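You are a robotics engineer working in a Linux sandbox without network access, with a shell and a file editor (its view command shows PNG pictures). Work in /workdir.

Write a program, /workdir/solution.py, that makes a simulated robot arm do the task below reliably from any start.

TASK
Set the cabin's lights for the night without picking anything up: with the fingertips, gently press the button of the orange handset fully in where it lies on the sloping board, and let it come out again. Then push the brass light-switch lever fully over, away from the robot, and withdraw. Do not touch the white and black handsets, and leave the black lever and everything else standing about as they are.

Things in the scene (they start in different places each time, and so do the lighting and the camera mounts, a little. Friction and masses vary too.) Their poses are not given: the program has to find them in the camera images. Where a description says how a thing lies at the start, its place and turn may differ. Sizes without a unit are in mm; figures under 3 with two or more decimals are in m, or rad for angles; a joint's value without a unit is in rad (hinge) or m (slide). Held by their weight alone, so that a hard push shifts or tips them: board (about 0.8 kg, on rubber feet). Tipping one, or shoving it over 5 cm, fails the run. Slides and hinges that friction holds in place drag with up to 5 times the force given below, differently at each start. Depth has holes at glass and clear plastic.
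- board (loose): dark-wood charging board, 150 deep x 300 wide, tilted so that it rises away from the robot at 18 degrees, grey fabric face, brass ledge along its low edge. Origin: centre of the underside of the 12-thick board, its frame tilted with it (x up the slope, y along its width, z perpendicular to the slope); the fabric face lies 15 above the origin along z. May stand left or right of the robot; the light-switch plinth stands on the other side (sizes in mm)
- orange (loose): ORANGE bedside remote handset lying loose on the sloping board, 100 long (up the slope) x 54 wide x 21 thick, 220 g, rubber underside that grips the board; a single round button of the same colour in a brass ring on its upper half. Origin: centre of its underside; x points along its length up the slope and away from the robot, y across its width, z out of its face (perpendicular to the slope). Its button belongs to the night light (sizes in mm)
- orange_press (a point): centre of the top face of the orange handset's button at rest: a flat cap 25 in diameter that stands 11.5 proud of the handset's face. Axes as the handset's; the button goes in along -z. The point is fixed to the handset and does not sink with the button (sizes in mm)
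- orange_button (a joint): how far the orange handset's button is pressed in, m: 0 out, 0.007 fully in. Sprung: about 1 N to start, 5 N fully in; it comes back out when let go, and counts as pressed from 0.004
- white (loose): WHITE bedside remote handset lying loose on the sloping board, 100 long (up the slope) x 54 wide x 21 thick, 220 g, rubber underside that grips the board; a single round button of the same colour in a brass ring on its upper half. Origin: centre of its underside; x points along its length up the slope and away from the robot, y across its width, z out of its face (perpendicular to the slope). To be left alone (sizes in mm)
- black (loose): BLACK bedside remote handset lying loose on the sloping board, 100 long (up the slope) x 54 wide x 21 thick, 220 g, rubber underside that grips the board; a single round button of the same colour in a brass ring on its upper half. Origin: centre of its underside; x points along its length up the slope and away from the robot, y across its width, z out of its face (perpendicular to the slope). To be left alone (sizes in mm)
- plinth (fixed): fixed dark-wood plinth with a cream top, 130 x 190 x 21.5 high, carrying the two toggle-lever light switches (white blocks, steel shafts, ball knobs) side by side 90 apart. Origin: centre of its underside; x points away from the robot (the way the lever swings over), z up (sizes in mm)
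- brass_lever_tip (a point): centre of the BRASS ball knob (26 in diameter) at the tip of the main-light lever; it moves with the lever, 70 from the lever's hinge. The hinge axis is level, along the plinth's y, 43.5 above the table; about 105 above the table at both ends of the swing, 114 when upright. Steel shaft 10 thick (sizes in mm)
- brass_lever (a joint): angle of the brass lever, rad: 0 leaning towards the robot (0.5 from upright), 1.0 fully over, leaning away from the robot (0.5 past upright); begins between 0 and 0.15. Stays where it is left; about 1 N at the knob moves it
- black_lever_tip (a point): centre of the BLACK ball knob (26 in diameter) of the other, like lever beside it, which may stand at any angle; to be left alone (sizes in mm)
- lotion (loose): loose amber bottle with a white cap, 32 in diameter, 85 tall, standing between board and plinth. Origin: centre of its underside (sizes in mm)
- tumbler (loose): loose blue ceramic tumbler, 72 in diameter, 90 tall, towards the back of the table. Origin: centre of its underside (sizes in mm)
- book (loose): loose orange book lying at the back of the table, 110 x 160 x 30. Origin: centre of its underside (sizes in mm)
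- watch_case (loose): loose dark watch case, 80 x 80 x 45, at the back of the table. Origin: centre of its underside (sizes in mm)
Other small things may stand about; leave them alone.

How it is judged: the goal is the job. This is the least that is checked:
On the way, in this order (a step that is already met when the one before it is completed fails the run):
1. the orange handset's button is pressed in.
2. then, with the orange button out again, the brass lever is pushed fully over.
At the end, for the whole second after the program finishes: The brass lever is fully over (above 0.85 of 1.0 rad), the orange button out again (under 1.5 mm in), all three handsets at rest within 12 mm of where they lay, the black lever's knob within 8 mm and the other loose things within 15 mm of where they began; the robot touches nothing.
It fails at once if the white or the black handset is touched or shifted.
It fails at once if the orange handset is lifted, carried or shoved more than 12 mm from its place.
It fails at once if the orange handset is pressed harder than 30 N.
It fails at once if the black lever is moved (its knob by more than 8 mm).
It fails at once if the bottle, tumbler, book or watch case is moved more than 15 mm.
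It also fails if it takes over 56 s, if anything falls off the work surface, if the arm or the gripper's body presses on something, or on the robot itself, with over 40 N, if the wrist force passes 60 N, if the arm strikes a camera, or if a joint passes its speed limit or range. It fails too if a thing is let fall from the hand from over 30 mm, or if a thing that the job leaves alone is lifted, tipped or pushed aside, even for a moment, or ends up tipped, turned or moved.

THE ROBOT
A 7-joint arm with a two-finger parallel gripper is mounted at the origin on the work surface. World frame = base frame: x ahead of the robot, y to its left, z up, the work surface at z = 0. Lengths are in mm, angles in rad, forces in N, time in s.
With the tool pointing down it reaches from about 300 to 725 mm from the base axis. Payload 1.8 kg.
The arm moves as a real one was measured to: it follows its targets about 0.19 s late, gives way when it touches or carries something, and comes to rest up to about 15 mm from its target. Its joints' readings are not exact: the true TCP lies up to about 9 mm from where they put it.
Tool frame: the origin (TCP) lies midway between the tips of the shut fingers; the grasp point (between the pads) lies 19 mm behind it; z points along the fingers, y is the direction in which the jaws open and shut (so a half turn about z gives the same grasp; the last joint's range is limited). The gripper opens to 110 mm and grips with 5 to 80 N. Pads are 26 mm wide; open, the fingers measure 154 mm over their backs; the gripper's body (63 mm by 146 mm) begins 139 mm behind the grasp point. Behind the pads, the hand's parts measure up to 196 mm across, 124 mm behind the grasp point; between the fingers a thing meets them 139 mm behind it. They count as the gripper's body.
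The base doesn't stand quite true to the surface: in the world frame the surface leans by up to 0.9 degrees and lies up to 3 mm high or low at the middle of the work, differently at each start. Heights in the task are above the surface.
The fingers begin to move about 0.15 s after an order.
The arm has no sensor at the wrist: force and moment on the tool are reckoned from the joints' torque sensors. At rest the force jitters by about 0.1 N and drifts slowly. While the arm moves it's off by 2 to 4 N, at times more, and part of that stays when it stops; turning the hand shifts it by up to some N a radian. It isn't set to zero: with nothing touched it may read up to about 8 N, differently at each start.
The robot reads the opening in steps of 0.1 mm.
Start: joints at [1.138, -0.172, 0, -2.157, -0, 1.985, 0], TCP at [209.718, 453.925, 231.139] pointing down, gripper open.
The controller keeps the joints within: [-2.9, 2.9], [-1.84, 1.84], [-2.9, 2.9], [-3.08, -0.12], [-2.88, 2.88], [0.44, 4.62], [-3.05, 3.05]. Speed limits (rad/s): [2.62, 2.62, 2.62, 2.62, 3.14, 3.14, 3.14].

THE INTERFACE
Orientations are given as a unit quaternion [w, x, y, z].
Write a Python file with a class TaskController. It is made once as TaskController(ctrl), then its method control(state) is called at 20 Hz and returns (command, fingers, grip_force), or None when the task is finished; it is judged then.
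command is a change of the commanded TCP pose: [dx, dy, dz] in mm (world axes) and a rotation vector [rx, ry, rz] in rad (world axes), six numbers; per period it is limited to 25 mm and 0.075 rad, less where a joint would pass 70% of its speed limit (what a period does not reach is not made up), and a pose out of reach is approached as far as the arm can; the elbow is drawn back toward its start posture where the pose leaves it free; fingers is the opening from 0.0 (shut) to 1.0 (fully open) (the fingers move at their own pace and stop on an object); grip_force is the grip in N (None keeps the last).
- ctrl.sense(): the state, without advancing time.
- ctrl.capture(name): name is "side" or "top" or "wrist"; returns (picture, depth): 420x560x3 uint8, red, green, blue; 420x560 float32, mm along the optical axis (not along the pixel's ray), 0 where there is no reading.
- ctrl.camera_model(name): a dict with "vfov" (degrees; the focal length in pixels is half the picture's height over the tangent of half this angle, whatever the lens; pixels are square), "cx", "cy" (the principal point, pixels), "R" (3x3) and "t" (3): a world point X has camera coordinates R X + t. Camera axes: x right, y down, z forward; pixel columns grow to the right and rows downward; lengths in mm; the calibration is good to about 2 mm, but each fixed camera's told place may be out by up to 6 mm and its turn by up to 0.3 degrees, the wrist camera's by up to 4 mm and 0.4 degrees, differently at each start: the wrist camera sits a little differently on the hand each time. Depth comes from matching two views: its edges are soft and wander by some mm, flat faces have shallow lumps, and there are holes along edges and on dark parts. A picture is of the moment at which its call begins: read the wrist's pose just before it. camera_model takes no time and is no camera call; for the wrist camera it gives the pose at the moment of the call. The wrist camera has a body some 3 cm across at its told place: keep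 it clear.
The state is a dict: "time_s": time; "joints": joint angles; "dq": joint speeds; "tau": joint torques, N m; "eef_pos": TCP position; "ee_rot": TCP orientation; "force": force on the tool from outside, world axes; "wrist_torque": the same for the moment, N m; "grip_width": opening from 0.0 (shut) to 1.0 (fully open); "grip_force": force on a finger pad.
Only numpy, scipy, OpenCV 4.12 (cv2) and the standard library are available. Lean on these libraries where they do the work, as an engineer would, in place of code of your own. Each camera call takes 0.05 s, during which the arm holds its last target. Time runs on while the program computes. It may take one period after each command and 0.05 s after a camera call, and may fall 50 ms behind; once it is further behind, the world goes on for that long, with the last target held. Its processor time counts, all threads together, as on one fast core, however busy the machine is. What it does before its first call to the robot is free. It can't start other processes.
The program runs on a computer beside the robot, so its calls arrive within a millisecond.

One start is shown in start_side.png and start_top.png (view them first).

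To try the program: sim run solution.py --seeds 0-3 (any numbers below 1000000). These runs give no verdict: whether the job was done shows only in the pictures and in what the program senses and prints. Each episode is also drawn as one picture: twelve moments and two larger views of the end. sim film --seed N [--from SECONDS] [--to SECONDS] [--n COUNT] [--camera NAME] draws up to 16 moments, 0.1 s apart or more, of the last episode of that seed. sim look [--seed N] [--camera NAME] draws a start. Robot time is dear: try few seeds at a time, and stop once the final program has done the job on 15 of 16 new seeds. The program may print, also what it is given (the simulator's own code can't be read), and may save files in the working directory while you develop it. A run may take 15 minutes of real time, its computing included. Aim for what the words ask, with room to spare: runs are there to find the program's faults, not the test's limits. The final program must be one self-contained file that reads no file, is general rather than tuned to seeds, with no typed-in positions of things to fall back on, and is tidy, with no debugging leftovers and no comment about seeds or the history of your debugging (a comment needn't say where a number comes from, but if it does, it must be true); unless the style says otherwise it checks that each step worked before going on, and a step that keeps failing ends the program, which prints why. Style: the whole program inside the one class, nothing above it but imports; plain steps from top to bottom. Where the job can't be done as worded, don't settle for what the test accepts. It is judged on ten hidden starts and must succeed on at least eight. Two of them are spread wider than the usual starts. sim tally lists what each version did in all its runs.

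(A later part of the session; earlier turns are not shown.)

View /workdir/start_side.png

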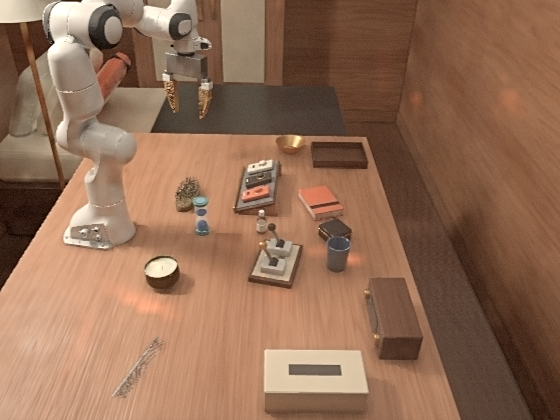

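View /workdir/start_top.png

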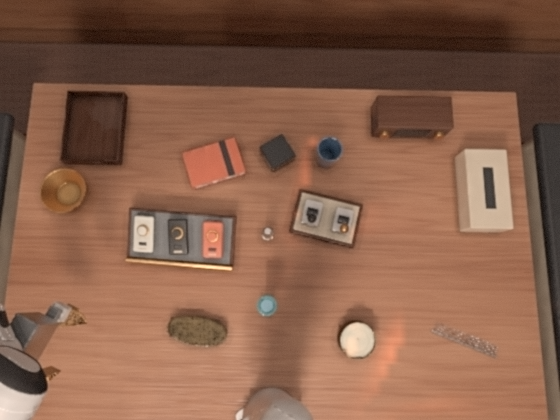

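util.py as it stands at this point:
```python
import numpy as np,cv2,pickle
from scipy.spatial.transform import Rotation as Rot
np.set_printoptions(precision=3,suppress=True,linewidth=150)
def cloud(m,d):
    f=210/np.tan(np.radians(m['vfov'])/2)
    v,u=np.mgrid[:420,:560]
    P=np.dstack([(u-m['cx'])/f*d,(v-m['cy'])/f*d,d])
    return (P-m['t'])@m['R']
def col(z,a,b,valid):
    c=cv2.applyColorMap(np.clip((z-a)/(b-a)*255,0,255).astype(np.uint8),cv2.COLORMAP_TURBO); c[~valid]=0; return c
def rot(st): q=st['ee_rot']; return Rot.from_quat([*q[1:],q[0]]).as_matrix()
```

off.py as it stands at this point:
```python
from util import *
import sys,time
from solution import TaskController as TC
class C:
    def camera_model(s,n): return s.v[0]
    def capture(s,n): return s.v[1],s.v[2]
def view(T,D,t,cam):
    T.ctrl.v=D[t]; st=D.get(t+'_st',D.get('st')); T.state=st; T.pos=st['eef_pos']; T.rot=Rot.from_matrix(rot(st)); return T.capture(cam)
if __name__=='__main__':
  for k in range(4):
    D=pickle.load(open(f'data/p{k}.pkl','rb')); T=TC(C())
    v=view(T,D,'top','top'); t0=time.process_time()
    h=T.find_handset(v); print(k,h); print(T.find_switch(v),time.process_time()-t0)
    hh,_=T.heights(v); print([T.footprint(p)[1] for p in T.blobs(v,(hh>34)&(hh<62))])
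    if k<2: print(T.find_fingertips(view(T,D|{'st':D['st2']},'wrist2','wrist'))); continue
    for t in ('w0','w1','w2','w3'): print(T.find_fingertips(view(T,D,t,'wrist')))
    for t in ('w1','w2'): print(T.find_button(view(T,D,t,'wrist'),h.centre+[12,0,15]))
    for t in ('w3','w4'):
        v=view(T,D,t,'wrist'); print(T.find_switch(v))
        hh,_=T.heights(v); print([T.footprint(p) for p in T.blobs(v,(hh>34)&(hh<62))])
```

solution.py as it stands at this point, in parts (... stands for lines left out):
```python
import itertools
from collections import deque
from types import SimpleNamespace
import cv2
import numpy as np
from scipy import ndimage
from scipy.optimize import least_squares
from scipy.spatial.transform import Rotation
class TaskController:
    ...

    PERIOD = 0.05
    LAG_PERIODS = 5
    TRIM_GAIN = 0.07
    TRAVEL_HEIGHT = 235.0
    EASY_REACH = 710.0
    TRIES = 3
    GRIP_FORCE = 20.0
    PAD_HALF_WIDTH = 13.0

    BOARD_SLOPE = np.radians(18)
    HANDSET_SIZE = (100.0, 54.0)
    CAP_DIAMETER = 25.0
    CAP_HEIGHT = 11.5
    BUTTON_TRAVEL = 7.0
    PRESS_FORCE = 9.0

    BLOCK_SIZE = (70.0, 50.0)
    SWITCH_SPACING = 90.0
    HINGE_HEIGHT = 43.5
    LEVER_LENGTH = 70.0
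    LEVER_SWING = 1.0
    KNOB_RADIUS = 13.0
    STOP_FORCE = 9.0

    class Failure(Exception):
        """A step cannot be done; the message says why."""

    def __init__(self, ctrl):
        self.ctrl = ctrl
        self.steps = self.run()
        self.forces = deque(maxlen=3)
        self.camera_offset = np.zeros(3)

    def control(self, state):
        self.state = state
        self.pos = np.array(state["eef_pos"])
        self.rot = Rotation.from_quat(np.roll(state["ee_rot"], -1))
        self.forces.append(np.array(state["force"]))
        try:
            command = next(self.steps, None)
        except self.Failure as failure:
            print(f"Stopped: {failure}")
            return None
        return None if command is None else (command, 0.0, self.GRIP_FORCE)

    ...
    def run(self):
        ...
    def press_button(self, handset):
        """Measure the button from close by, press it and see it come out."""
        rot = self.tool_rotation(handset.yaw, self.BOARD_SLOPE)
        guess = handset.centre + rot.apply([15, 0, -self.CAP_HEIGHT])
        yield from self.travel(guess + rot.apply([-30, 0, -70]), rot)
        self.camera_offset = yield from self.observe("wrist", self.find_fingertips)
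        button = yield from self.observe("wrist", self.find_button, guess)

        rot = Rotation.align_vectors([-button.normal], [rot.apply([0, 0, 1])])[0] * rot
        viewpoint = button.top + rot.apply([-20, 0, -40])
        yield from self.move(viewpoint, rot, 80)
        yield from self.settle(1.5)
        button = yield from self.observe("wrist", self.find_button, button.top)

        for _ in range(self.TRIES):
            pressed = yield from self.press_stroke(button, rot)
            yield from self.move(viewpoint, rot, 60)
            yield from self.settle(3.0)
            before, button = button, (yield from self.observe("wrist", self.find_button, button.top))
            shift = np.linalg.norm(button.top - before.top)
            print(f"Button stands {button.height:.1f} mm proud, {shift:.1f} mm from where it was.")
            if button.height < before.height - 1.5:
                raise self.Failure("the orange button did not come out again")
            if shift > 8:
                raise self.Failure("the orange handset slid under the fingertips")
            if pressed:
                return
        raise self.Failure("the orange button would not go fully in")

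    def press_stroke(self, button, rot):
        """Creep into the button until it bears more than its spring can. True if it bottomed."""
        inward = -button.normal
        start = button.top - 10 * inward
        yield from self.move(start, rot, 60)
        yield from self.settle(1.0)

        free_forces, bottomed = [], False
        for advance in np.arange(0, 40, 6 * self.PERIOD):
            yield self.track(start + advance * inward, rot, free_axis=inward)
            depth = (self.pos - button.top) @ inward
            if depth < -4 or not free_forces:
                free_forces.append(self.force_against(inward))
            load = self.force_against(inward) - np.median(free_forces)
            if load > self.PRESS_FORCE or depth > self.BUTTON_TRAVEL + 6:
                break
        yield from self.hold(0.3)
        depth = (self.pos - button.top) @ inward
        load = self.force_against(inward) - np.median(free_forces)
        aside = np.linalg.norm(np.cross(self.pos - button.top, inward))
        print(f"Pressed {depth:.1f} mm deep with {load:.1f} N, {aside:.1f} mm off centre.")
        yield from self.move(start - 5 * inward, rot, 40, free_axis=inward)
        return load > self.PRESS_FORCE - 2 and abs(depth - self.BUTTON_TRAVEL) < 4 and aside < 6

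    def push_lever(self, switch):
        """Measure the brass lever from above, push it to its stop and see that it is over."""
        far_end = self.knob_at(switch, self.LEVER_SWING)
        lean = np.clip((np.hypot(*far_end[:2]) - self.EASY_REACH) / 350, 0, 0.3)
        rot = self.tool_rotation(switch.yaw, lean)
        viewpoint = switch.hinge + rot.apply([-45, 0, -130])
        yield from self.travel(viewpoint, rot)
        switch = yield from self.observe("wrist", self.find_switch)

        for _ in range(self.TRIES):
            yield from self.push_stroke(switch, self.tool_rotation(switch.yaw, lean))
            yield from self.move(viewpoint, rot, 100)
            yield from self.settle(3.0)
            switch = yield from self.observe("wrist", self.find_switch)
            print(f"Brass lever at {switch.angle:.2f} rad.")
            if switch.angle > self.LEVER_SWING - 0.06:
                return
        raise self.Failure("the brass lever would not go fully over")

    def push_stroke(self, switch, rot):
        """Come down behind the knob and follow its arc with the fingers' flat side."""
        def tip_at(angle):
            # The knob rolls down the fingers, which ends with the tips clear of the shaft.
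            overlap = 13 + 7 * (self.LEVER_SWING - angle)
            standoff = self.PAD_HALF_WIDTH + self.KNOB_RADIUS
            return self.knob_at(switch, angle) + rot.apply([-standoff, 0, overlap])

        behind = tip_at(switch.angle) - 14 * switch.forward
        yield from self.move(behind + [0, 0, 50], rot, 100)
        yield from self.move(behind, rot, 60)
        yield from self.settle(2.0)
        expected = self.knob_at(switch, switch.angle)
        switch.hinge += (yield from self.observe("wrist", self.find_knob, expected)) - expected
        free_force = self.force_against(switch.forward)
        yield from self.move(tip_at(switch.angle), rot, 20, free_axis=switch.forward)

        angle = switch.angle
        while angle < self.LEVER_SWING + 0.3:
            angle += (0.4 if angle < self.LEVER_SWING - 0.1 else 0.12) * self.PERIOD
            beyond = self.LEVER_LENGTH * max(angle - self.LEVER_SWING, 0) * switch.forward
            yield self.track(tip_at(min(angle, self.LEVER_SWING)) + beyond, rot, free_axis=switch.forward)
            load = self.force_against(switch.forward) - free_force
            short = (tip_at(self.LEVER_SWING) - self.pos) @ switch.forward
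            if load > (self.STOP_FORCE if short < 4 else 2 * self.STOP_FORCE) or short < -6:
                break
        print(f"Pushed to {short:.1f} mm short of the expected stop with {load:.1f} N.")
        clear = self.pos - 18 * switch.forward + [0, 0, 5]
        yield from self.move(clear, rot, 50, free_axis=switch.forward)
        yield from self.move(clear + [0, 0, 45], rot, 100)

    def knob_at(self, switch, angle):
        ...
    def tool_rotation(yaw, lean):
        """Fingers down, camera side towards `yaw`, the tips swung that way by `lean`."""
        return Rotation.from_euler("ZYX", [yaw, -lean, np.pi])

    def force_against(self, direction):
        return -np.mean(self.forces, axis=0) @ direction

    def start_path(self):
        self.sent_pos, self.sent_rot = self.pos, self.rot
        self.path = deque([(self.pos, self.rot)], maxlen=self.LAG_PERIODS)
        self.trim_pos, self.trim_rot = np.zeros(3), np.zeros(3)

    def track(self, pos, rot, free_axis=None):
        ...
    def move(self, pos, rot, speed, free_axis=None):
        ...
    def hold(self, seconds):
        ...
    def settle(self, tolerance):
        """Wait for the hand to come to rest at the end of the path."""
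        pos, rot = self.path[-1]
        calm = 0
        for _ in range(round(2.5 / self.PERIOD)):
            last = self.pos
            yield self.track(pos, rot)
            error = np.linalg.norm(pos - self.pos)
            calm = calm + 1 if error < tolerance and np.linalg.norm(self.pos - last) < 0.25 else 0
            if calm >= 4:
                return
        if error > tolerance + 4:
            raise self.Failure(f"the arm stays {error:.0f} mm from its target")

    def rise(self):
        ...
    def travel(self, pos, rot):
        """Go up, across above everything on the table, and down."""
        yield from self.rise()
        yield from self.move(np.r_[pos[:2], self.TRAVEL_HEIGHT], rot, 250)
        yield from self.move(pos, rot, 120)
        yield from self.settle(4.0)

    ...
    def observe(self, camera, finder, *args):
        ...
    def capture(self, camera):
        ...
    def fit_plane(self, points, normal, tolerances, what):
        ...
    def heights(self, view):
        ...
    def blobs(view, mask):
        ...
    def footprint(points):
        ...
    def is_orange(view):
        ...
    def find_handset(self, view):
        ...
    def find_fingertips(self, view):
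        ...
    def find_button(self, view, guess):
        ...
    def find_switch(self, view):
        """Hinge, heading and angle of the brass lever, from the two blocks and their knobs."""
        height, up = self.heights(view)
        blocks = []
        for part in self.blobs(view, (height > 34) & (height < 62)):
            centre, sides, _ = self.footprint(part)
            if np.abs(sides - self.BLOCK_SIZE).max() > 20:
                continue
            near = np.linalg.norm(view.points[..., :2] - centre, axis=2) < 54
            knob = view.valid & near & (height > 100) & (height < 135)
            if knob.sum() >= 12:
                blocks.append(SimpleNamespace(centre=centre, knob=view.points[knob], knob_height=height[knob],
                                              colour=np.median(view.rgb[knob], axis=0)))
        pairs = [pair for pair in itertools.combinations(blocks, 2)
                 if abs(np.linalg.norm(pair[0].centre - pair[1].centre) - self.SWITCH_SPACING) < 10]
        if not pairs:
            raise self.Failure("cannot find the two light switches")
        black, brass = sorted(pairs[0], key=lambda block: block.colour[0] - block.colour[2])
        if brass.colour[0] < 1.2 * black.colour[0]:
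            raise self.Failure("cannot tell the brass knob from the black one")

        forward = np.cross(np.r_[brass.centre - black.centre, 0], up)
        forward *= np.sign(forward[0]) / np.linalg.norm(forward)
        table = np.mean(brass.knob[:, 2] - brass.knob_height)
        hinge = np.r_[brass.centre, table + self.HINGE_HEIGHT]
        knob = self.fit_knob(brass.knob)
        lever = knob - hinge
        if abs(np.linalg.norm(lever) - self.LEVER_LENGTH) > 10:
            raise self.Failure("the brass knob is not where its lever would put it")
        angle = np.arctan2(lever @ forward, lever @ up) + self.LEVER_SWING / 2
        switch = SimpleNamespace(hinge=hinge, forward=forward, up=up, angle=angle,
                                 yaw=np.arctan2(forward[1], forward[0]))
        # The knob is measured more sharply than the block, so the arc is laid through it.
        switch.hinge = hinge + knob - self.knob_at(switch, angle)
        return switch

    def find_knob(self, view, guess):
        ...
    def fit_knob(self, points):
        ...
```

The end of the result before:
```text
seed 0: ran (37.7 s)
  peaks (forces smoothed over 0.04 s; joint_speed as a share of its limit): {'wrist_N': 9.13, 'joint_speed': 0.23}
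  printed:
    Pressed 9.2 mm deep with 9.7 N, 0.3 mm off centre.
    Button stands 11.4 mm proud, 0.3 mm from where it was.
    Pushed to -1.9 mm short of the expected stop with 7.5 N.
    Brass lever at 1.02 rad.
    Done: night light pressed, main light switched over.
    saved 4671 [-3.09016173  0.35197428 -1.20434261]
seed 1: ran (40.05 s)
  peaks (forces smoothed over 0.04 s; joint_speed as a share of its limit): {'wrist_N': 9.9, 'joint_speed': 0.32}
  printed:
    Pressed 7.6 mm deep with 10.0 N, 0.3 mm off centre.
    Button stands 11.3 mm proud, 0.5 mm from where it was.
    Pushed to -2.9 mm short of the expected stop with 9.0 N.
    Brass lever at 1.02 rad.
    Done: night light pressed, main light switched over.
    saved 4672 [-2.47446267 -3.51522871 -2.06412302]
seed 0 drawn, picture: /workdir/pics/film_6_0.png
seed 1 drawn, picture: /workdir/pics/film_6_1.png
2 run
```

```bash
cd /workdir; cat > lg.py <<'E'
from util import *
import sys,itertools
np.set_printoptions(precision=1)
D=pickle.load(open(f'data/r{sys.argv[1]}.pkl','rb'))
for k,g in itertools.groupby(D['log'],lambda l:l[3]):
    g=list(g); print('==',k,round(g[0][0]['time_s'],2),len(g))
    if 'stroke' in k:
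        for s,ref,c,_,q in g[::3]:
            R=Rot.from_quat(q).as_matrix()
            print('  %.2f'%s['time_s'],(s['eef_pos']@R),'err',(ref-s['eef_pos'])@R,'trim',(c-ref)@R,'F',s['force']@R)
v=[x[1][1][...,::-1] for x in D['views'] if x[0]=='wrist'][1:7]
cv2.imwrite('m.png',np.vstack([np.hstack(v[:3]),np.hstack(v[3:])]))
E
python3 lg.py 4671; sim film --seed 0 --from 12 --to 35 --n 16 --camera wrist
```

View /workdir/pics/film_6_0.png

```text
== press_button/travel/rise/move 0.0 6
== press_button/travel/move 0.4 59
== press_button/travel/settle 3.35 14
== press_button/move 4.05 8
== press_button/settle 4.55 25
== press_button/press_stroke/move 5.8 12
  5.80 [ 461.1 -334.4   12.8] err [ 0.6 -1.   1.1] trim [ 4.3 -5.1  1.5] F [4.6 2.7 4.7]
  6.00 [ 461.2 -334.7   13.1] err [ 5.  -0.8  7.8] trim [ 4.4 -5.3  1.6] F [5.  2.6 4.7]
  6.15 [ 462.8 -335.3   14.9] err [10.8 -0.3 17.5] trim [ 4.4 -5.3  1.6] F [5.  1.5 4.4]
  6.30 [ 467.6 -335.6   21.7] err [11.9 -0.1 19.9] trim [ 4.4 -5.3  1.6] F [4.8 1.  3.9]
== press_button/press_stroke/settle 6.45 50
  6.45 [ 474.  -335.3   32.6] err [ 6.8 -0.4 11. ] trim [ 4.5 -5.3  1.8] F [5.3 1.5 3.8]
  6.60 [ 478.2 -335.1   41.7] err [ 2.6 -0.6  2. ] trim [ 5.  -5.4  2.3] F [5.7 2.1 4.1]
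  6.75 [ 479.5 -336.1   44.9] err [ 1.4  0.4 -1.3] trim [ 5.3 -5.4  2.2] F [5.  0.6 4.2]
  6.90 [ 480.6 -337.    44.8] err [ 0.2  1.3 -1.1] trim [ 5.4 -5.2  1.9] F [4.5 1.  3.8]
  7.05 [ 481.2 -337.4   44.4] err [-0.4  1.6 -0.7] trim [ 5.4 -4.9  1.7] F [4.1 1.5 4.5]
  7.20 [ 481.3 -337.3   44.4] err [-0.4  1.6 -0.7] trim [ 5.3 -4.6  1.6] F [4.  1.  4.6]
  7.35 [ 481.4 -337.2   44.4] err [-0.5  1.5 -0.8] trim [ 5.2 -4.2  1.4] F [4.3 1.2 4.6]
  7.50 [ 481.5 -337.    44.5] err [-0.7  1.2 -0.8] trim [ 5.1 -4.   1.3] F [4.7 1.5 4.9]
  7.65 [ 481.6 -336.8   44.5] err [-0.8  1.  -0.9] trim [ 4.9 -3.7  1.1] F [5.  1.1 5.1]
  7.80 [ 481.8 -336.6   44.5] err [-1.   0.9 -0.9] trim [ 4.7 -3.5  0.9] F [5.1 0.5 5.3]
  7.95 [ 481.9 -336.4   44.6] err [-1.1  0.7 -1. ] trim [ 4.5 -3.4  0.7] F [5.4 0.6 5.3]
  8.10 [ 482.  -336.2   44.6] err [-1.2  0.5 -1. ] trim [ 4.2 -3.3  0.5] F [5.7 0.3 5.1]
  8.25 [ 482.1 -336.1   44.7] err [-1.3  0.4 -1. ] trim [ 4.  -3.2  0.3] F [5.5 0.9 4.7]
  8.40 [ 482.1 -336.1   44.7] err [-1.3  0.4 -1. ] trim [ 3.7 -3.1  0.1] F [5.3 0.9 4.6]
  8.55 [ 482.2 -336.1   44.7] err [-1.4  0.3 -1. ] trim [ 3.4 -3.  -0.2] F [5.3 0.7 4.6]
  8.70 [ 482.2 -336.1   44.7] err [-1.4  0.3 -1. ] trim [ 3.1 -2.9 -0.4] F [5.4 0.9 4.6]
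  8.85 [ 482.2 -336.1   44.7] err [-1.4  0.4 -1. ] trim [ 2.8 -2.9 -0.6] F [5.5 0.8 4.6]
== press_button/press_stroke 8.95 117
  8.95 [ 482.3 -336.1   44.7] err [-1.4  0.4 -1. ] trim [ 2.6 -2.8 -0.7] F [5.3 0.9 4.5]
  9.10 [ 482.3 -336.1   44.7] err [-1.4  0.4 -0.1] trim [ 2.3 -2.7 -0.7] F [5.2 1.  4.6]
  9.25 [ 482.4 -336.1   44.7] err [-1.6  0.4  0.8] trim [ 2.  -2.6 -0.7] F [5.2 1.2 4.2]
  9.40 [ 482.7 -336.1   44.7] err [-1.9  0.4  1.7] trim [ 1.6 -2.6 -0.7] F [5.5 1.1 4.6]
  9.55 [ 482.9 -336.    44.7] err [-2.1  0.3  2.6] trim [ 1.2 -2.5 -0.7] F [5.4 1.3 4.6]
  9.70 [ 483.1 -336.    44.7] err [-2.3  0.3  3.5] trim [ 0.7 -2.4 -0.7] F [5.3 1.9 4.5]
  9.85 [ 483.1 -335.9   44.8] err [-2.3  0.2  4.2] trim [ 0.2 -2.4 -0.7] F [5.7 1.8 4.2]
  10.00 [ 482.7 -335.8   45.4] err [-1.9  0.1  4.5] trim [-0.2 -2.4 -0.7] F [5.5 2.8 3.9]
  10.15 [ 482.1 -335.7   46.3] err [-1.3  0.   4.5] trim [-0.5 -2.3 -0.7] F [6.3 1.5 3.5]
  10.30 [ 481.6 -335.7   47.3] err [-0.8  0.   4.4] trim [-0.7 -2.3 -0.7] F [6.6 2.3 3.8]
  10.45 [ 481.3 -335.8   48.2] err [-0.5  0.1  4.4] trim [-0.8 -2.3 -0.7] F [6.2 1.7 3.8]
  10.60 [ 481.  -335.8   49.1] err [-0.2  0.1  4.4] trim [-0.9 -2.3 -0.7] F [6.4 1.6 3.4]
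  10.75 [ 480.9 -335.8   50. ] err [-0.1  0.1  4.4] trim [-0.9 -2.3 -0.7] F [6.1 1.6 3.2]
  10.90 [ 480.9 -335.7   50.9] err [-0.1  0.   4.4] trim [-0.9 -2.3 -0.7] F [6.2 1.3 2.8]
  11.05 [ 480.9 -335.6   51.9] err [-0.1 -0.1  4.4] trim [-0.9 -2.3 -0.7] F [6.  1.5 3.8]
  11.20 [ 480.9 -335.5   52.8] err [-0.1 -0.2  4.4] trim [-1.  -2.4 -0.7] F [5.2 1.7 4.2]
  11.35 [ 480.9 -335.4   53.7] err [-0.1 -0.3  4.3] trim [-1.  -2.4 -0.7] F [4.2 1.7 4.3]
  11.50 [ 480.8 -335.3   54.6] err [-0.1 -0.4  4.3] trim [-1.  -2.5 -0.7] F [4.5 1.7 4.4]
  11.65 [ 480.9 -335.3   55.1] err [-0.1 -0.4  4.7] trim [-1.  -2.6 -0.7] F [4.6 1.4 3.1]
  11.80 [ 480.9 -335.3   55.3] err [-0.1 -0.4  5.4] trim [-1.  -2.7 -0.7] F [5.  1.5 3.2]
  11.95 [ 480.9 -335.3   55.8] err [-0.1 -0.3  5.9] trim [-1.1 -2.7 -0.7] F [5.4 1.5 3.5]
  12.10 [ 480.9 -335.3   56.4] err [-0.1 -0.3  6.2] trim [-1.1 -2.8 -0.7] F [5.1 2.  3.1]
  12.25 [ 480.9 -335.3   56.9] err [-0.1 -0.4  6.5] trim [-1.1 -2.9 -0.7] F [5.  1.6 2.7]
  12.40 [ 480.8 -335.4   57.4] err [-0.1 -0.3  7. ] trim [-1.1 -3.  -0.7] F [4.5 1.5 1.9]
  12.55 [ 480.8 -335.4   57.9] err [-0.1 -0.3  7.4] trim [-1.1 -3.  -0.7] F [5.2 1.5 1.8]
  12.70 [ 480.8 -335.3   58.4] err [-0.1 -0.3  7.8] trim [-1.1 -3.1 -0.7] F [5.2 1.2 1.7]
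  12.85 [ 480.8 -335.4   58.9] err [-0.  -0.3  8.2] trim [-1.1 -3.2 -0.7] F [5.5 1.2 1.2]
  13.00 [ 480.8 -335.4   59.3] err [-0.  -0.3  8.6] trim [-1.2 -3.2 -0.7] F [5.8 1.7 0.9]
  13.15 [ 480.7 -335.4   59.8] err [-0.  -0.3  9. ] trim [-1.1 -3.3 -0.7] F [6.1 1.8 0.6]
  13.30 [ 480.7 -335.4   60.3] err [ 0.  -0.3  9.4] trim [-1.1 -3.4 -0.7] F [5.4 2.8 0.5]
  13.45 [ 480.7 -335.4   60.8] err [ 0.  -0.3  9.8] trim [-1.1 -3.4 -0.7] F [ 4.5  2.3 -0.7]
  13.60 [ 480.7 -335.4   61.3] err [ 0.  -0.3 10.3] trim [-1.1 -3.5 -0.7] F [ 4.7  2.5 -1. ]
  13.75 [ 480.7 -335.4   61.8] err [ 0.  -0.3 10.7] trim [-1.1 -3.6 -0.7] F [ 5.   2.7 -0.7]
  13.90 [ 480.7 -335.4   62.2] err [ 0.1 -0.3 11.1] trim [-1.1 -3.6 -0.7] F [ 4.7  2.2 -1.6]
  14.05 [ 480.7 -335.4   62.5] err [ 0.  -0.2 11.7] trim [-1.1 -3.7 -0.7] F [ 4.2  2.3 -2.6]
  14.20 [ 480.7 -335.4   62.6] err [ 0.  -0.2 12.6] trim [-1.1 -3.7 -0.7] F [ 4.3  2.4 -2.8]
  14.35 [ 480.7 -335.4   62.6] err [ 0.1 -0.3 13.4] trim [-1.  -3.8 -0.7] F [ 4.1  2.6 -3.5]
  14.50 [ 480.7 -335.4   62.7] err [ 0.  -0.2 14.3] trim [-1.  -3.8 -0.7] F [ 4.   2.7 -4.2]
  14.65 [ 480.7 -335.4   62.7] err [ 0.  -0.2 15.1] trim [-1.  -3.9 -0.7] F [ 3.9  3.  -4.5]
== press_button/press_stroke/hold 14.8 6
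  14.80 [ 480.7 -335.4   62.8] err [ 0.  -0.2 15.6] trim [-1.  -3.9 -0.7] F [ 3.8  3.1 -5. ]
  14.95 [ 480.7 -335.4   62.9] err [ 0.  -0.2 15.6] trim [-1.  -3.9 -0.7] F [ 3.7  3.2 -5.4]
== press_button/press_stroke/move 15.1 20
  15.10 [ 480.7 -335.4   62.9] err [ 0.  -0.2 15.3] trim [-1.  -4.  -0.7] F [ 3.9  3.1 -5.4]
  15.25 [ 480.7 -335.4   62.8] err [ 0.  -0.2 11.8] trim [-1.  -4.  -0.7] F [ 3.8  3.3 -5.6]
  15.40 [ 480.6 -335.5   62.8] err [ 0.1 -0.2  4.7] trim [-1.  -4.1 -0.7] F [ 4.   3.8 -5.2]
  15.55 [ 480.8 -335.7   62.6] err [ 0.   0.  -4.1] trim [-1.  -4.1 -0.7] F [ 3.4  5.  -3.2]
  15.70 [ 481.1 -336.    61.9] err [ -0.3   0.3 -12.4] trim [-1.  -4.1 -0.7] F [ 3.3  4.9 -0.6]
  15.85 [ 481.3 -336.    58.7] err [ -0.5   0.3 -16.2] trim [-1.  -4.1 -0.7] F [1.8 4.5 2. ]
  16.00 [ 483.8 -338.7   52.4] err [ -2.9   3.  -13.5] trim [-1.3 -3.7 -0.7] F [5.1 1.4 5. ]
== press_button/move 16.1 11
== press_button/settle 16.65 36
== push_lever/travel/rise/move 18.45 14
== push_lever/travel/move 19.2 48
== push_lever/travel/settle 21.6 46
== push_lever/push_stroke/move 23.9 26
  23.90 [ 427.3   34.9 -177.8] err [ 1.  -0.3  1.2] trim [ 0.  -2.6  3.6] F [7.  2.6 4.8]
  24.10 [ 427.6   37.4 -177.5] err [-7.7  3.6 14.2] trim [ 0.1 -2.6  3.6] F [7.5 2.3 4.9]
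  24.25 [ 425.9   42.3 -172.1] err [-16.5   6.5  25.1] trim [ 0.2 -2.6  3.6] F [9.3 0.7 2.3]
  24.40 [ 418.3   47.2 -156.2] err [-11.6   3.4  13.7] trim [ 0.2 -2.6  3.6] F [7.8 2.2 3.3]
  24.55 [ 408.9   50.8 -141.4] err [-2.2 -0.1  5. ] trim [-0.1 -2.7  3.3] F [ 6.7 -0.   4.8]
  24.70 [ 406.3   51.7 -136.1] err [ 0.4 -1.1 11.4] trim [-0.1 -2.7  3. ] F [6.3 1.  3.5]
  24.85 [ 407.2   50.7 -131.6] err [-0.5 -0.1 20.5] trim [-0.1 -2.7  3. ] F [7.1 1.9 3. ]
  25.00 [ 407.3   49.9 -121.2] err [-0.5  0.7 21.8] trim [-0.1 -2.7  3. ] F [8.7 1.8 3.6]
  25.15 [ 406.5   49.7 -107.5] err [ 0.3  0.9 14.2] trim [-0.1 -2.7  3. ] F [7.8 0.9 4.6]
== push_lever/push_stroke/settle 25.25 15
  25.25 [405.8  49.8 -99.5] err [0.9 0.9 6.5] trim [-0.  -2.6  3. ] F [7.7 2.6 4.1]
  25.40 [405.2  49.9 -92.4] err [ 1.6  0.7 -0.5] trim [ 0.3 -2.4  2.9] F [9.1 1.7 3.8]
  25.55 [405.2  50.  -91.1] err [ 1.5  0.6 -1.9] trim [ 0.6 -2.3  2.5] F [7.9 1.7 2.9]
  25.70 [405.5  50.2 -91.2] err [ 1.3  0.5 -1.7] trim [ 0.9 -2.2  2.1] F [8.1 1.7 2.6]
  25.85 [405.6  50.3 -91.3] err [ 1.1  0.3 -1.6] trim [ 1.1 -2.1  1.8] F [7.7 1.6 2.6]
== push_lever/push_stroke/move 26.0 14
  26.00 [405.8  50.4 -91.4] err [ 1.2  0.2 -1.5] trim [ 1.3 -2.   1.5] F [8.  1.5 2.3]
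  26.20 [405.9  50.4 -91.5] err [ 3.5 -0.3 -1.4] trim [ 1.3 -2.   1.2] F [7.8 1.9 2.5]
  26.35 [406.4  50.1 -91.7] err [ 7.2 -0.9 -1.1] trim [ 1.3 -1.9  0.9] F [7.7 2.1 3.3]
  26.50 [407.7  49.1 -92.3] err [10.  -0.7 -0.4] trim [ 1.3 -1.8  0.7] F [6.4 2.9 3.3]
  26.65 [411.   48.  -93.4] err [ 9.2 -0.1  0.8] trim [ 1.3 -1.6  0.8] F [6.4 3.  5.1]
== push_lever/push_stroke 26.75 109
  26.75 [413.5  47.5 -93.9] err [8.1 0.3 0.5] trim [ 1.3 -1.5  0.9] F [7.5 2.8 4.9]
  26.90 [416.4  47.4 -93.7] err [ 9.   0.5 -1.7] trim [ 1.3 -1.3  1.2] F [6.7 3.3 4.7]
  27.05 [420.1  47.7 -94.3] err [ 9.3  0.2 -2.9] trim [ 1.3 -1.3  1.3] F [7.2 1.6 5.4]
  27.20 [421.9  47.9 -93.9] err [11.5 -0.  -4.9] trim [ 1.3 -1.3  1.1] F [2.1 1.  1.7]
  27.35 [422.2  47.9 -94.3] err [15.4 -0.  -5.8] trim [ 1.3 -1.3  0.4] F [2.6 1.1 4.2]
  27.50 [424.1  47.9 -95.5] err [17.6 -0.1 -5.6] trim [ 1.3 -1.3 -0.3] F [1.5 0.4 2.4]
  27.65 [428.3  47.9 -97.9] err [17.6 -0.1 -4.1] trim [ 1.2 -1.3 -0.9] F [0.9 1.1 3.5]
  27.80 [ 433.3   47.9 -100.2] err [16.9 -0.1 -2.3] trim [ 1.2 -1.3 -1.3] F [0.7 2.5 2.5]
  27.95 [ 438.2   47.9 -102.2] err [16.1 -0.1 -0.7] trim [ 1.2 -1.4 -1.3] F [0.8 2.2 1.9]
  28.10 [ 443.1   47.9 -103.7] err [15.4 -0.1  0.8] trim [ 1.2 -1.4 -1.2] F [2.1 1.2 1.3]
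  28.25 [ 448.    47.8 -104.4] err [14.7 -0.   1.7] trim [ 1.2 -1.4 -0.9] F [2.  1.2 2.7]
  28.40 [ 452.7   47.7 -104.3] err [14.1  0.2  2. ] trim [ 1.2 -1.4 -0.5] F [3.2 0.6 1.4]
  28.55 [ 457.2   47.5 -103.6] err [13.6  0.3  2. ] trim [ 1.3 -1.3 -0.3] F [3.5 1.7 2.2]
  28.70 [ 461.7   47.5 -102.8] err [13.1  0.4  2.1] trim [ 1.3 -1.3 -0.1] F [ 3.5 -0.3  2. ]
  28.85 [ 466.1   47.5 -102. ] err [11.7  0.4  2.2] trim [ 1.3 -1.2  0. ] F [ 2.3 -0.5  2.7]
  29.00 [ 470.    47.4 -100.8] err [8.9 0.4 1.4] trim [ 1.3 -1.1  0.2] F [3.3 1.2 1.6]
  29.15 [472.6  47.5 -99.6] err [7.5 0.4 0.6] trim [ 1.3 -1.   0.2] F [3.5 2.  2. ]
  29.30 [474.1  47.6 -98.8] err [7.1 0.3 0.2] trim [ 1.3 -1.   0.2] F [3.6 1.4 2.6]
  29.45 [475.4  47.6 -98.5] err [7.  0.3 0.4] trim [ 1.3 -0.9  0.1] F [3.4 1.3 2.7]
  29.60 [476.5  47.6 -98.3] err [7.  0.3 0.6] trim [ 1.3 -0.8  0. ] F [2.8 1.4 2.9]
  29.75 [477.6  47.6 -98.1] err [7.1 0.3 0.4] trim [ 1.3 -0.8  0. ] F [3.5 0.5 2.9]
  29.90 [478.8  47.6 -97.8] err [7.2 0.3 0.1] trim [ 1.3 -0.7  0.1] F [2.5 0.  2.9]
  30.05 [479.9  47.6 -97.6] err [ 7.4  0.3 -0.1] trim [ 1.3 -0.6  0.1] F [3.4 0.4 2.6]
  30.20 [480.9  47.6 -97.3] err [ 7.6  0.3 -0.4] trim [ 1.3 -0.6  0. ] F [3.2 0.  2.5]
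  30.35 [481.9  47.6 -97.1] err [ 7.8  0.3 -0.6] trim [ 1.3 -0.5 -0.1] F [3.8 0.  2.8]
  30.50 [482.9  47.6 -96.9] err [ 8.2  0.3 -0.9] trim [ 1.3 -0.4 -0.2] F [ 4.2 -0.   2.8]
  30.65 [483.8  47.6 -96.6] err [ 8.5  0.3 -1.1] trim [ 1.2 -0.4 -0.4] F [3.8 0.2 2.8]
  30.80 [484.6  47.5 -96.4] err [ 9.   0.3 -1.4] trim [ 1.2 -0.3 -0.7] F [3.6 0.2 2.5]
  30.95 [485.   47.6 -96.3] err [ 9.8  0.3 -1.5] trim [ 1.2 -0.2 -1. ] F [2.7 0.5 1.4]
  31.10 [485.   47.6 -96.3] err [11.1  0.3 -1.5] trim [ 1.2 -0.2 -1.3] F [2.4 0.5 1.5]
  31.25 [485.   47.6 -96.4] err [12.3  0.3 -1.4] trim [ 1.2 -0.1 -1.6] F [2.7 0.4 2.1]
  31.40 [485.1  47.6 -96.4] err [13.5  0.3 -1.4] trim [ 1.2 -0.1 -1.8] F [2.3 0.4 2. ]
  31.55 [485.2  47.6 -96.4] err [14.7  0.2 -1.4] trim [ 1.2 -0.  -2.1] F [1.7 0.5 1.9]
  31.70 [485.2  47.6 -96.4] err [15.9  0.3 -1.4] trim [ 1.2  0.  -2.4] F [1.4 0.4 1.9]
  31.85 [485.3  47.6 -96.4] err [17.1  0.2 -1.4] trim [ 1.2  0.1 -2.7] F [0.9 0.3 1.6]
  32.00 [485.3  47.6 -96.4] err [18.3  0.2 -1.4] trim [ 1.2  0.1 -2.9] F [0.7 0.3 1.7]
  32.15 [485.4  47.6 -96.4] err [19.5  0.3 -1.4] trim [ 1.2  0.2 -3.2] F [0.4 0.4 1.5]
== push_lever/push_stroke/move 32.2 25
  32.20 [485.4  47.6 -96.4] err [19.1  0.2 -1.5] trim [ 1.2  0.2 -3.3] F [0.1 0.4 1.5]
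  32.35 [485.4  47.6 -96.4] err [14.   0.2 -1.9] trim [ 1.2  0.3 -3.6] F [-0.4  0.3  1.5]
  32.50 [485.4  47.7 -96.4] err [ 4.4  0.1 -2.8] trim [ 1.2  0.3 -3.7] F [-0.   0.1  1.6]
  32.65 [485.   47.7 -96.3] err [-6.   0.  -3.9] trim [ 1.2  0.3 -3.7] F [3.1 0.8 1.3]
  32.80 [483.8  48.3 -97.6] err [-13.2  -0.6  -3.4] trim [ 1.2  0.3 -3.7] F [7.5 1.8 3.6]
  32.95 [ 480.7   49.9 -100.5] err [-13.3  -2.3  -0.8] trim [ 1.2  0.1 -3.7] F [7.6 2.4 4.1]
  33.10 [ 475.    50.4 -102.4] err [ -7.6  -2.7 -10.2] trim [ 0.5 -0.2 -3.6] F [7.5 1.2 3.5]
  33.25 [ 473.4   50.1 -105.9] err [ -6.   -2.4 -29.2] trim [ 0.5 -0.2 -3.6] F [7.6 1.4 5.9]
  33.40 [ 475.9   50.1 -117.8] err [ -8.5  -2.5 -28.5] trim [ 0.5 -0.2 -3.6] F [7.9 1.1 5.6]
== push_lever/move 33.45 11
== push_lever/settle 34.0 40
== rise/move 36.0 7
==  36.4 1
picture: /workdir/pics/part_0_0.png
```

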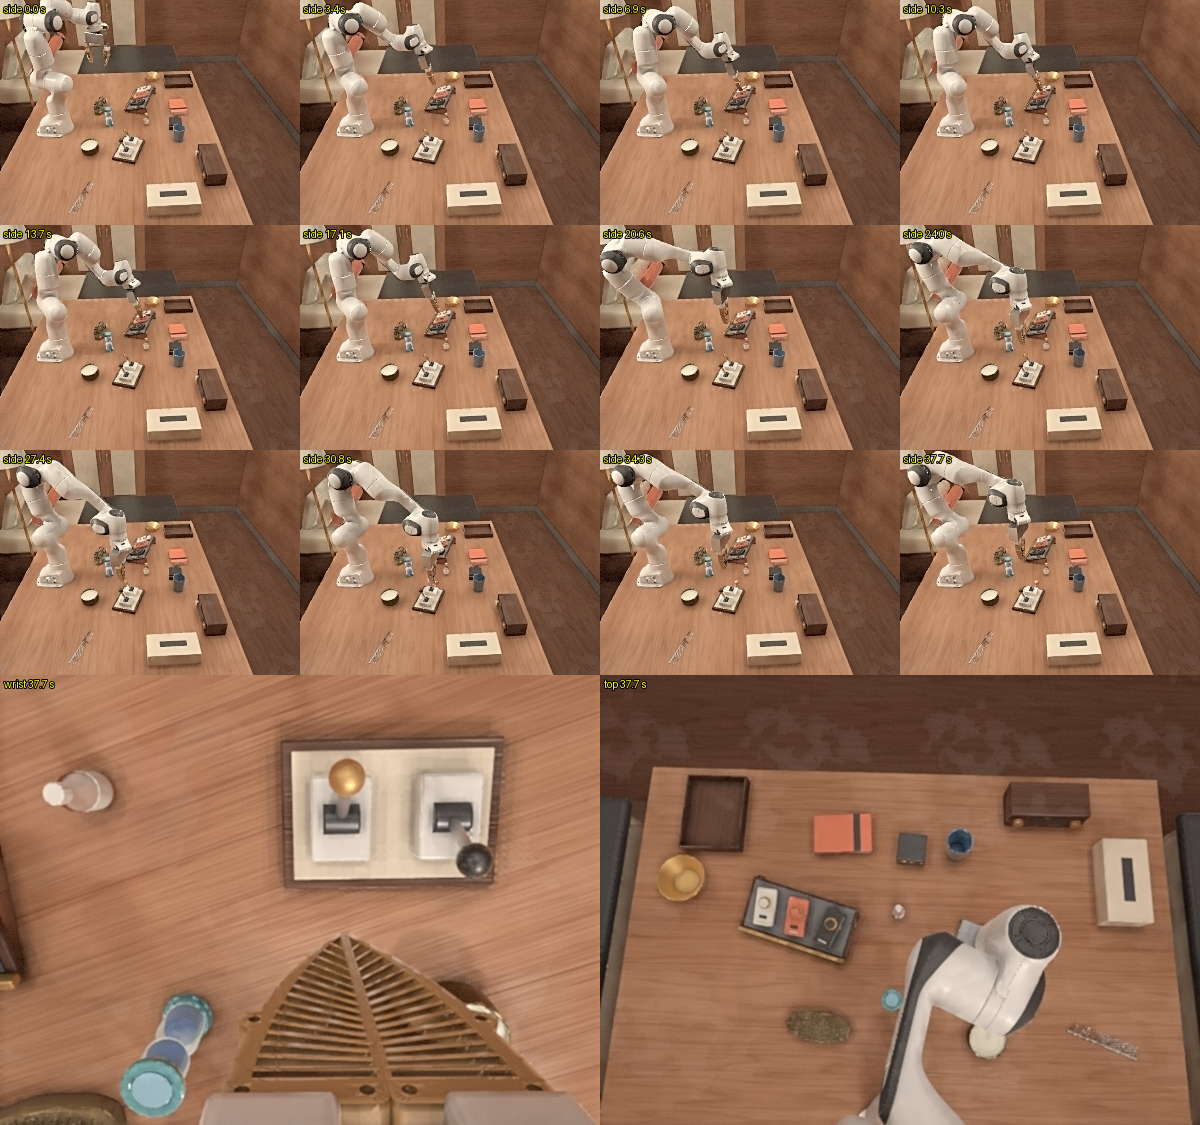

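```bash
cd /workdir; python3 - <<'E'
s=open('solution.py').read()
def rep(a,b):
    global s
    assert s.count(a)==1,a
    s=s.replace(a,b)
rep("    PRESS_FORCE = 9.0\n","    PRESS_FORCE = 8.0\n")
rep("    STOP_FORCE = 9.0\n","    STOP_FORCE = 6.0\n")
rep("    GRIP_FORCE = 20.0\n","    GRIP_FORCE = 20.0\n    FORCE_LIMIT = 16.0\n")
rep("        self.forces = deque(maxlen=3)\n","        self.forces = deque(maxlen=3)\n        self.positions = deque(maxlen=8)\n")
rep("        self.forces.append(np.array(state[\"force\"]))\n","        self.forces.append(np.array(state[\"force\"]))\n        self.positions.append(self.pos)\n")
rep('''        yield from self.settle(1.5)
        button =''','''        yield from self.settle(4.0)
        button =''')
rep('''            yield from self.settle(3.0)
            before''','''            yield from self.settle(6.0)
            before''')
rep('''            yield from self.settle(3.0)
            switch''','''            yield from self.settle(8.0)
            switch''')
rep('''120)
        yield from self.settle(4.0)''','''120)
        yield from self.settle(8.0)''')
a=s.index('    def press_stroke'); b=s.index('    def push_lever')
s=s[:a]+'''    def press_stroke(self, button, rot):
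        """Creep in until the button stalls under more than its spring's force. True if it did."""
        inward = -button.normal
        start = button.top - 11 * inward
        yield from self.move(start, rot, 60)
        yield from self.settle(2.0)

        free_forces = []
        for advance in np.arange(0, 50, 7 * self.PERIOD):
            yield self.track(start + advance * inward, rot, free_axis=inward)
            depth = (self.pos - button.top) @ inward
            if depth < -3 or not free_forces:
                free_forces.append(self.force_against(inward))
            load = self.force_against(inward) - np.median(free_forces)
            bottomed = load > self.PRESS_FORCE and self.stalled(inward)
            if bottomed or load > self.FORCE_LIMIT or depth > self.BUTTON_TRAVEL + 7:
                break
        aside = np.linalg.norm(np.cross(self.pos - button.top, inward))
        print(f"Pressed {depth:.1f} mm deep with {load:.1f} N, {aside:.1f} mm off centre.")
        yield from self.hold(0.2)
        yield from self.move(start - 3 * inward, rot, 25, free_axis=inward)
        return bottomed and -3 < depth - self.BUTTON_TRAVEL < 5 and aside < 6

'''+s[b:]
rep("self.LEVER_SWING + 0.3:","self.LEVER_SWING + 0.45:")
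rep("else 0.12)","else 0.15)")
rep('''            short = (tip_at(self.LEVER_SWING) - self.pos) @ switch.forward
            if load > (self.STOP_FORCE if short < 4 else 2 * self.STOP_FORCE) or short < -6:
                break
        print(f"Pushed to {short:.1f} mm short of the expected stop with {load:.1f} N.")
''','''            past = (self.pos - tip_at(self.LEVER_SWING)) @ switch.forward
            at_stop = past > -4 and load > self.STOP_FORCE and self.stalled(switch.forward)
            if at_stop or load > self.FORCE_LIMIT or past > 8:
                break
        print(f"Pushed with {load:.1f} N to {past:+.1f} mm from the expected stop.")
''')
rep('''    def start_path(self):''','''    def stalled(self, direction):
        return (self.positions[-1] - self.positions[0]) @ direction < 0.4

    def start_path(self):''')
rep('''                blocks.append(SimpleNamespace(centre=centre, knob=view.points[knob], knob_height=height[knob],
                                              colour=np.median(view.rgb[knob], axis=0)))''','''                red, _, blue = view.rgb[knob].T
                blocks.append(SimpleNamespace(centre=centre, knob=view.points[knob], knob_height=height[knob],
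                                              warmth=np.mean(red - blue)))''')
rep('''block.colour[0] - block.colour[2])
        if brass.colour[0] < 1.2 * black.colour[0]:''','''block.warmth)
        if brass.warmth < black.warmth + 10:''')
rep("error > tolerance + 4","error > tolerance + 6")
open('solution.py','w').write(s)
E
cat > probe3.py <<'E'
import pickle, os
class TaskController:
    def __init__(s,c): s.c=c
    def control(s,st):
        pickle.dump({'st':st,'top':(s.c.camera_model('top'),*s.c.capture('top'))},open(f'/workdir/data/t{os.getpid()}.pkl','wb'))
E
sim run probe3.py --seeds 10-33 | tail -2
cat > t3.py <<'E'
from off import *
import glob
np.set_printoptions(precision=0)
ims=[]
for f in sorted(glob.glob('data/t*.pkl')):
    D=pickle.load(open(f,'rb')); T=TC(C()); v=view(T,D,'top','top'); im=D['top'][1][...,::-1].copy(); m=D['top'][0]
    def dr(X,c):
        p=m['R']@X+m['t']; fo=210/np.tan(np.radians(m['vfov'])/2); cv2.circle(im,(int(p[0]/p[2]*fo+m['cx']),int(p[1]/p[2]*fo+m['cy'])),8,c,1)
    try:
        h=T.find_handset(v); s=T.find_switch(v); dr(h.centre,(0,255,0)); dr(T.knob_at(s,s.angle),(0,255,0))
        hh,_=T.heights(v); b=[T.footprint(p) for p in T.blobs(v,(hh>34)&(hh<62))]
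        b=[x for x in b if np.linalg.norm(x[0]-s.hinge[:2])<105 and x[1][1]>20]
        w=[np.mean((v.rgb[...,0]-v.rgb[...,2])[k]).round() if k.any() else None for x in b for k in [v.valid&(hh>100)&(np.linalg.norm(v.points[...,:2]-x[0],axis=2)<54)]]
        o=v.valid&(np.linalg.norm(v.points-h.centre,axis=2)<22); c=np.median(v.rgb[o],0)
        print(f,h.centre,'%.2f %.0f'%(h.yaw,h.misfit),'%.2f %.2f %d|'%(c[1]/c[0],c[2]/c[0],c[0]),s.hinge,'%.2f %.2f r%.0f'%(s.yaw,s.angle,np.hypot(*T.knob_at(s,1)[:2])),*[x[1] for x in b],*w)
    except T.Failure as e: print(f,e)
    ims.append(im[90:340,90:470])
cv2.imwrite('m.png',np.vstack([np.hstack(ims[i:i+4]) for i in range(0,24,4)]))
E
python3 t3.py
```

View /workdir/m.png

```text
  peaks (forces smoothed over 0.04 s; joint_speed as a share of its limit): {'wrist_N': 0.04, 'joint_speed': 0.0}
24 run
data/t7294.pkl [472. 215.  58.] -0.10 4 0.60 0.45 222| [ 447. -198.   40.] -0.64 0.04 r522 [75. 50.] [72. 55.] 65.0 21.0
data/t7295.pkl [ 483. -143.   65.] 0.05 6 0.57 0.43 216| [592. 182.  43.] -0.11 0.11 r649 [72. 49.] [71. 52.] 72.0 20.0
data/t7296.pkl [609. 285.  65.] 0.10 4 0.60 0.45 192| [ 501. -209.   39.] 0.29 0.01 r570 [68. 54.] [73. 50.] 80.0 25.0
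data/t7298.pkl [ 440. -284.   73.] -0.68 3 0.61 0.47 205| [563. 303.  50.] -0.47 0.09 r659 [72. 58.] [71. 52.] 72.0 27.0
data/t7482.pkl [ 541. -179.   70.] 0.52 5 0.59 0.44 225| [494. 155.  46.] 0.19 0.11 r551 [71. 51.] [69. 54.] 74.0 24.0
data/t7485.pkl [574. 286.  71.] 0.27 3 0.64 0.51 207| [ 467. -184.   43.] -0.04 0.00 r534 [71. 51.] [69. 49.] 22.0 65.0
data/t7488.pkl [ 432. -284.   70.] -0.43 5 0.59 0.45 193| [576. 202.  44.] 0.04 -0.03 r643 [76. 52.] [69. 51.] 23.0 69.0
data/t7491.pkl [494. 113.  66.] -0.58 5 0.59 0.45 225| [ 388. -357.   39.] -0.37 0.10 r559 [75. 53.] [71. 55.] 31.0 77.0
data/t7670.pkl [ 506. -238.   64.] -0.30 4 0.59 0.44 226| [579. 366.  46.] 0.45 0.07 r717 [74. 52.] [76. 54.] 24.0 70.0
data/t7673.pkl [ 532. -108.   56.] -0.47 4 0.61 0.47 180| [583. 200.  38.] -0.43 0.07 r641 [71. 55.] [72. 54.] 25.0 65.0
data/t7676.pkl [ 425. -298.   73.] -0.40 7 0.63 0.50 221| [591.  88.  45.] 0.11 -0.00 r630 [72. 50.] [77. 49.] 61.0 17.0
data/t7679.pkl [489. 412.  66.] 0.22 21 0.59 0.44 225| [ 545. -271.   47.] 0.10 0.05 r638 [71. 52.] [72. 48.] 80.0 31.0
data/t7858.pkl [462. -72.  63.] 0.17 3 0.62 0.48 227| [513. 247.  39.] 0.66 0.05 r602 [79. 53.] [74. 54.] 66.0 15.0
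data/t7861.pkl [539. 172.  63.] -0.62 8 0.57 0.41 155| [ 455. -172.   44.] -0.28 0.05 r520 [72. 51.] [76. 53.] 22.0 67.0
data/t7864.pkl [591. -64.  59.] 0.07 3 0.62 0.47 219| [544. 114.  39.] -0.59 0.12 r579 [76. 52.] [72. 54.] 24.0 58.0
data/t7867.pkl [412. 264.  59.] 0.27 3 0.62 0.48 224| [504. -87.  37.] 0.00 0.10 r545 [73. 52.] [72. 54.] 26.0 67.0
data/t8046.pkl [601. 222.  57.] 0.65 4 0.61 0.46 209| [ 534. -251.   34.] -0.34 -0.04 r624 [76. 52.] [69. 53.] 23.0 69.0
data/t8049.pkl [496. -11.  69.] 0.46 3 0.61 0.47 200| [405. 254.  49.] 0.33 0.00 r510 [68. 49.] [75. 51.] 19.0 69.0
data/t8052.pkl [549. 263.  70.] -0.33 9 0.59 0.45 199| [532. -91.  49.] 0.82 0.10 r559 [71. 56.] [72. 50.] 23.0 66.0
data/t8055.pkl [530. 402.  55.] 0.57 3 0.59 0.44 219| [ 572. -194.   43.] -0.18 -0.01 r637 [78. 49.] [74. 51.] 73.0 26.0
data/t8193.pkl [448.  29.  65.] -0.01 4 0.62 0.48 213| [ 445. -122.   46.] -0.42 0.01 r494 [71. 54.] [72. 51.] 61.0 18.0
data/t8237.pkl [ 512. -108.   65.] 0.09 8 0.62 0.47 209| [566. 323.  46.] 0.07 0.09 r681 [76. 52.] [69. 50.] 74.0 25.0
data/t8240.pkl [ 527. -301.   73.] 0.18 1 0.59 0.45 239| [420. 337.  52.] 0.06 0.03 r566 [68. 51.] [67. 52.] 23.0 71.0
data/t8243.pkl [ 481. -384.   72.] -0.42 8 0.64 0.49 242| [428. 231.  45.] 0.10 0.14 r519 [74. 54.] [70. 54.] 67.0 21.0
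```

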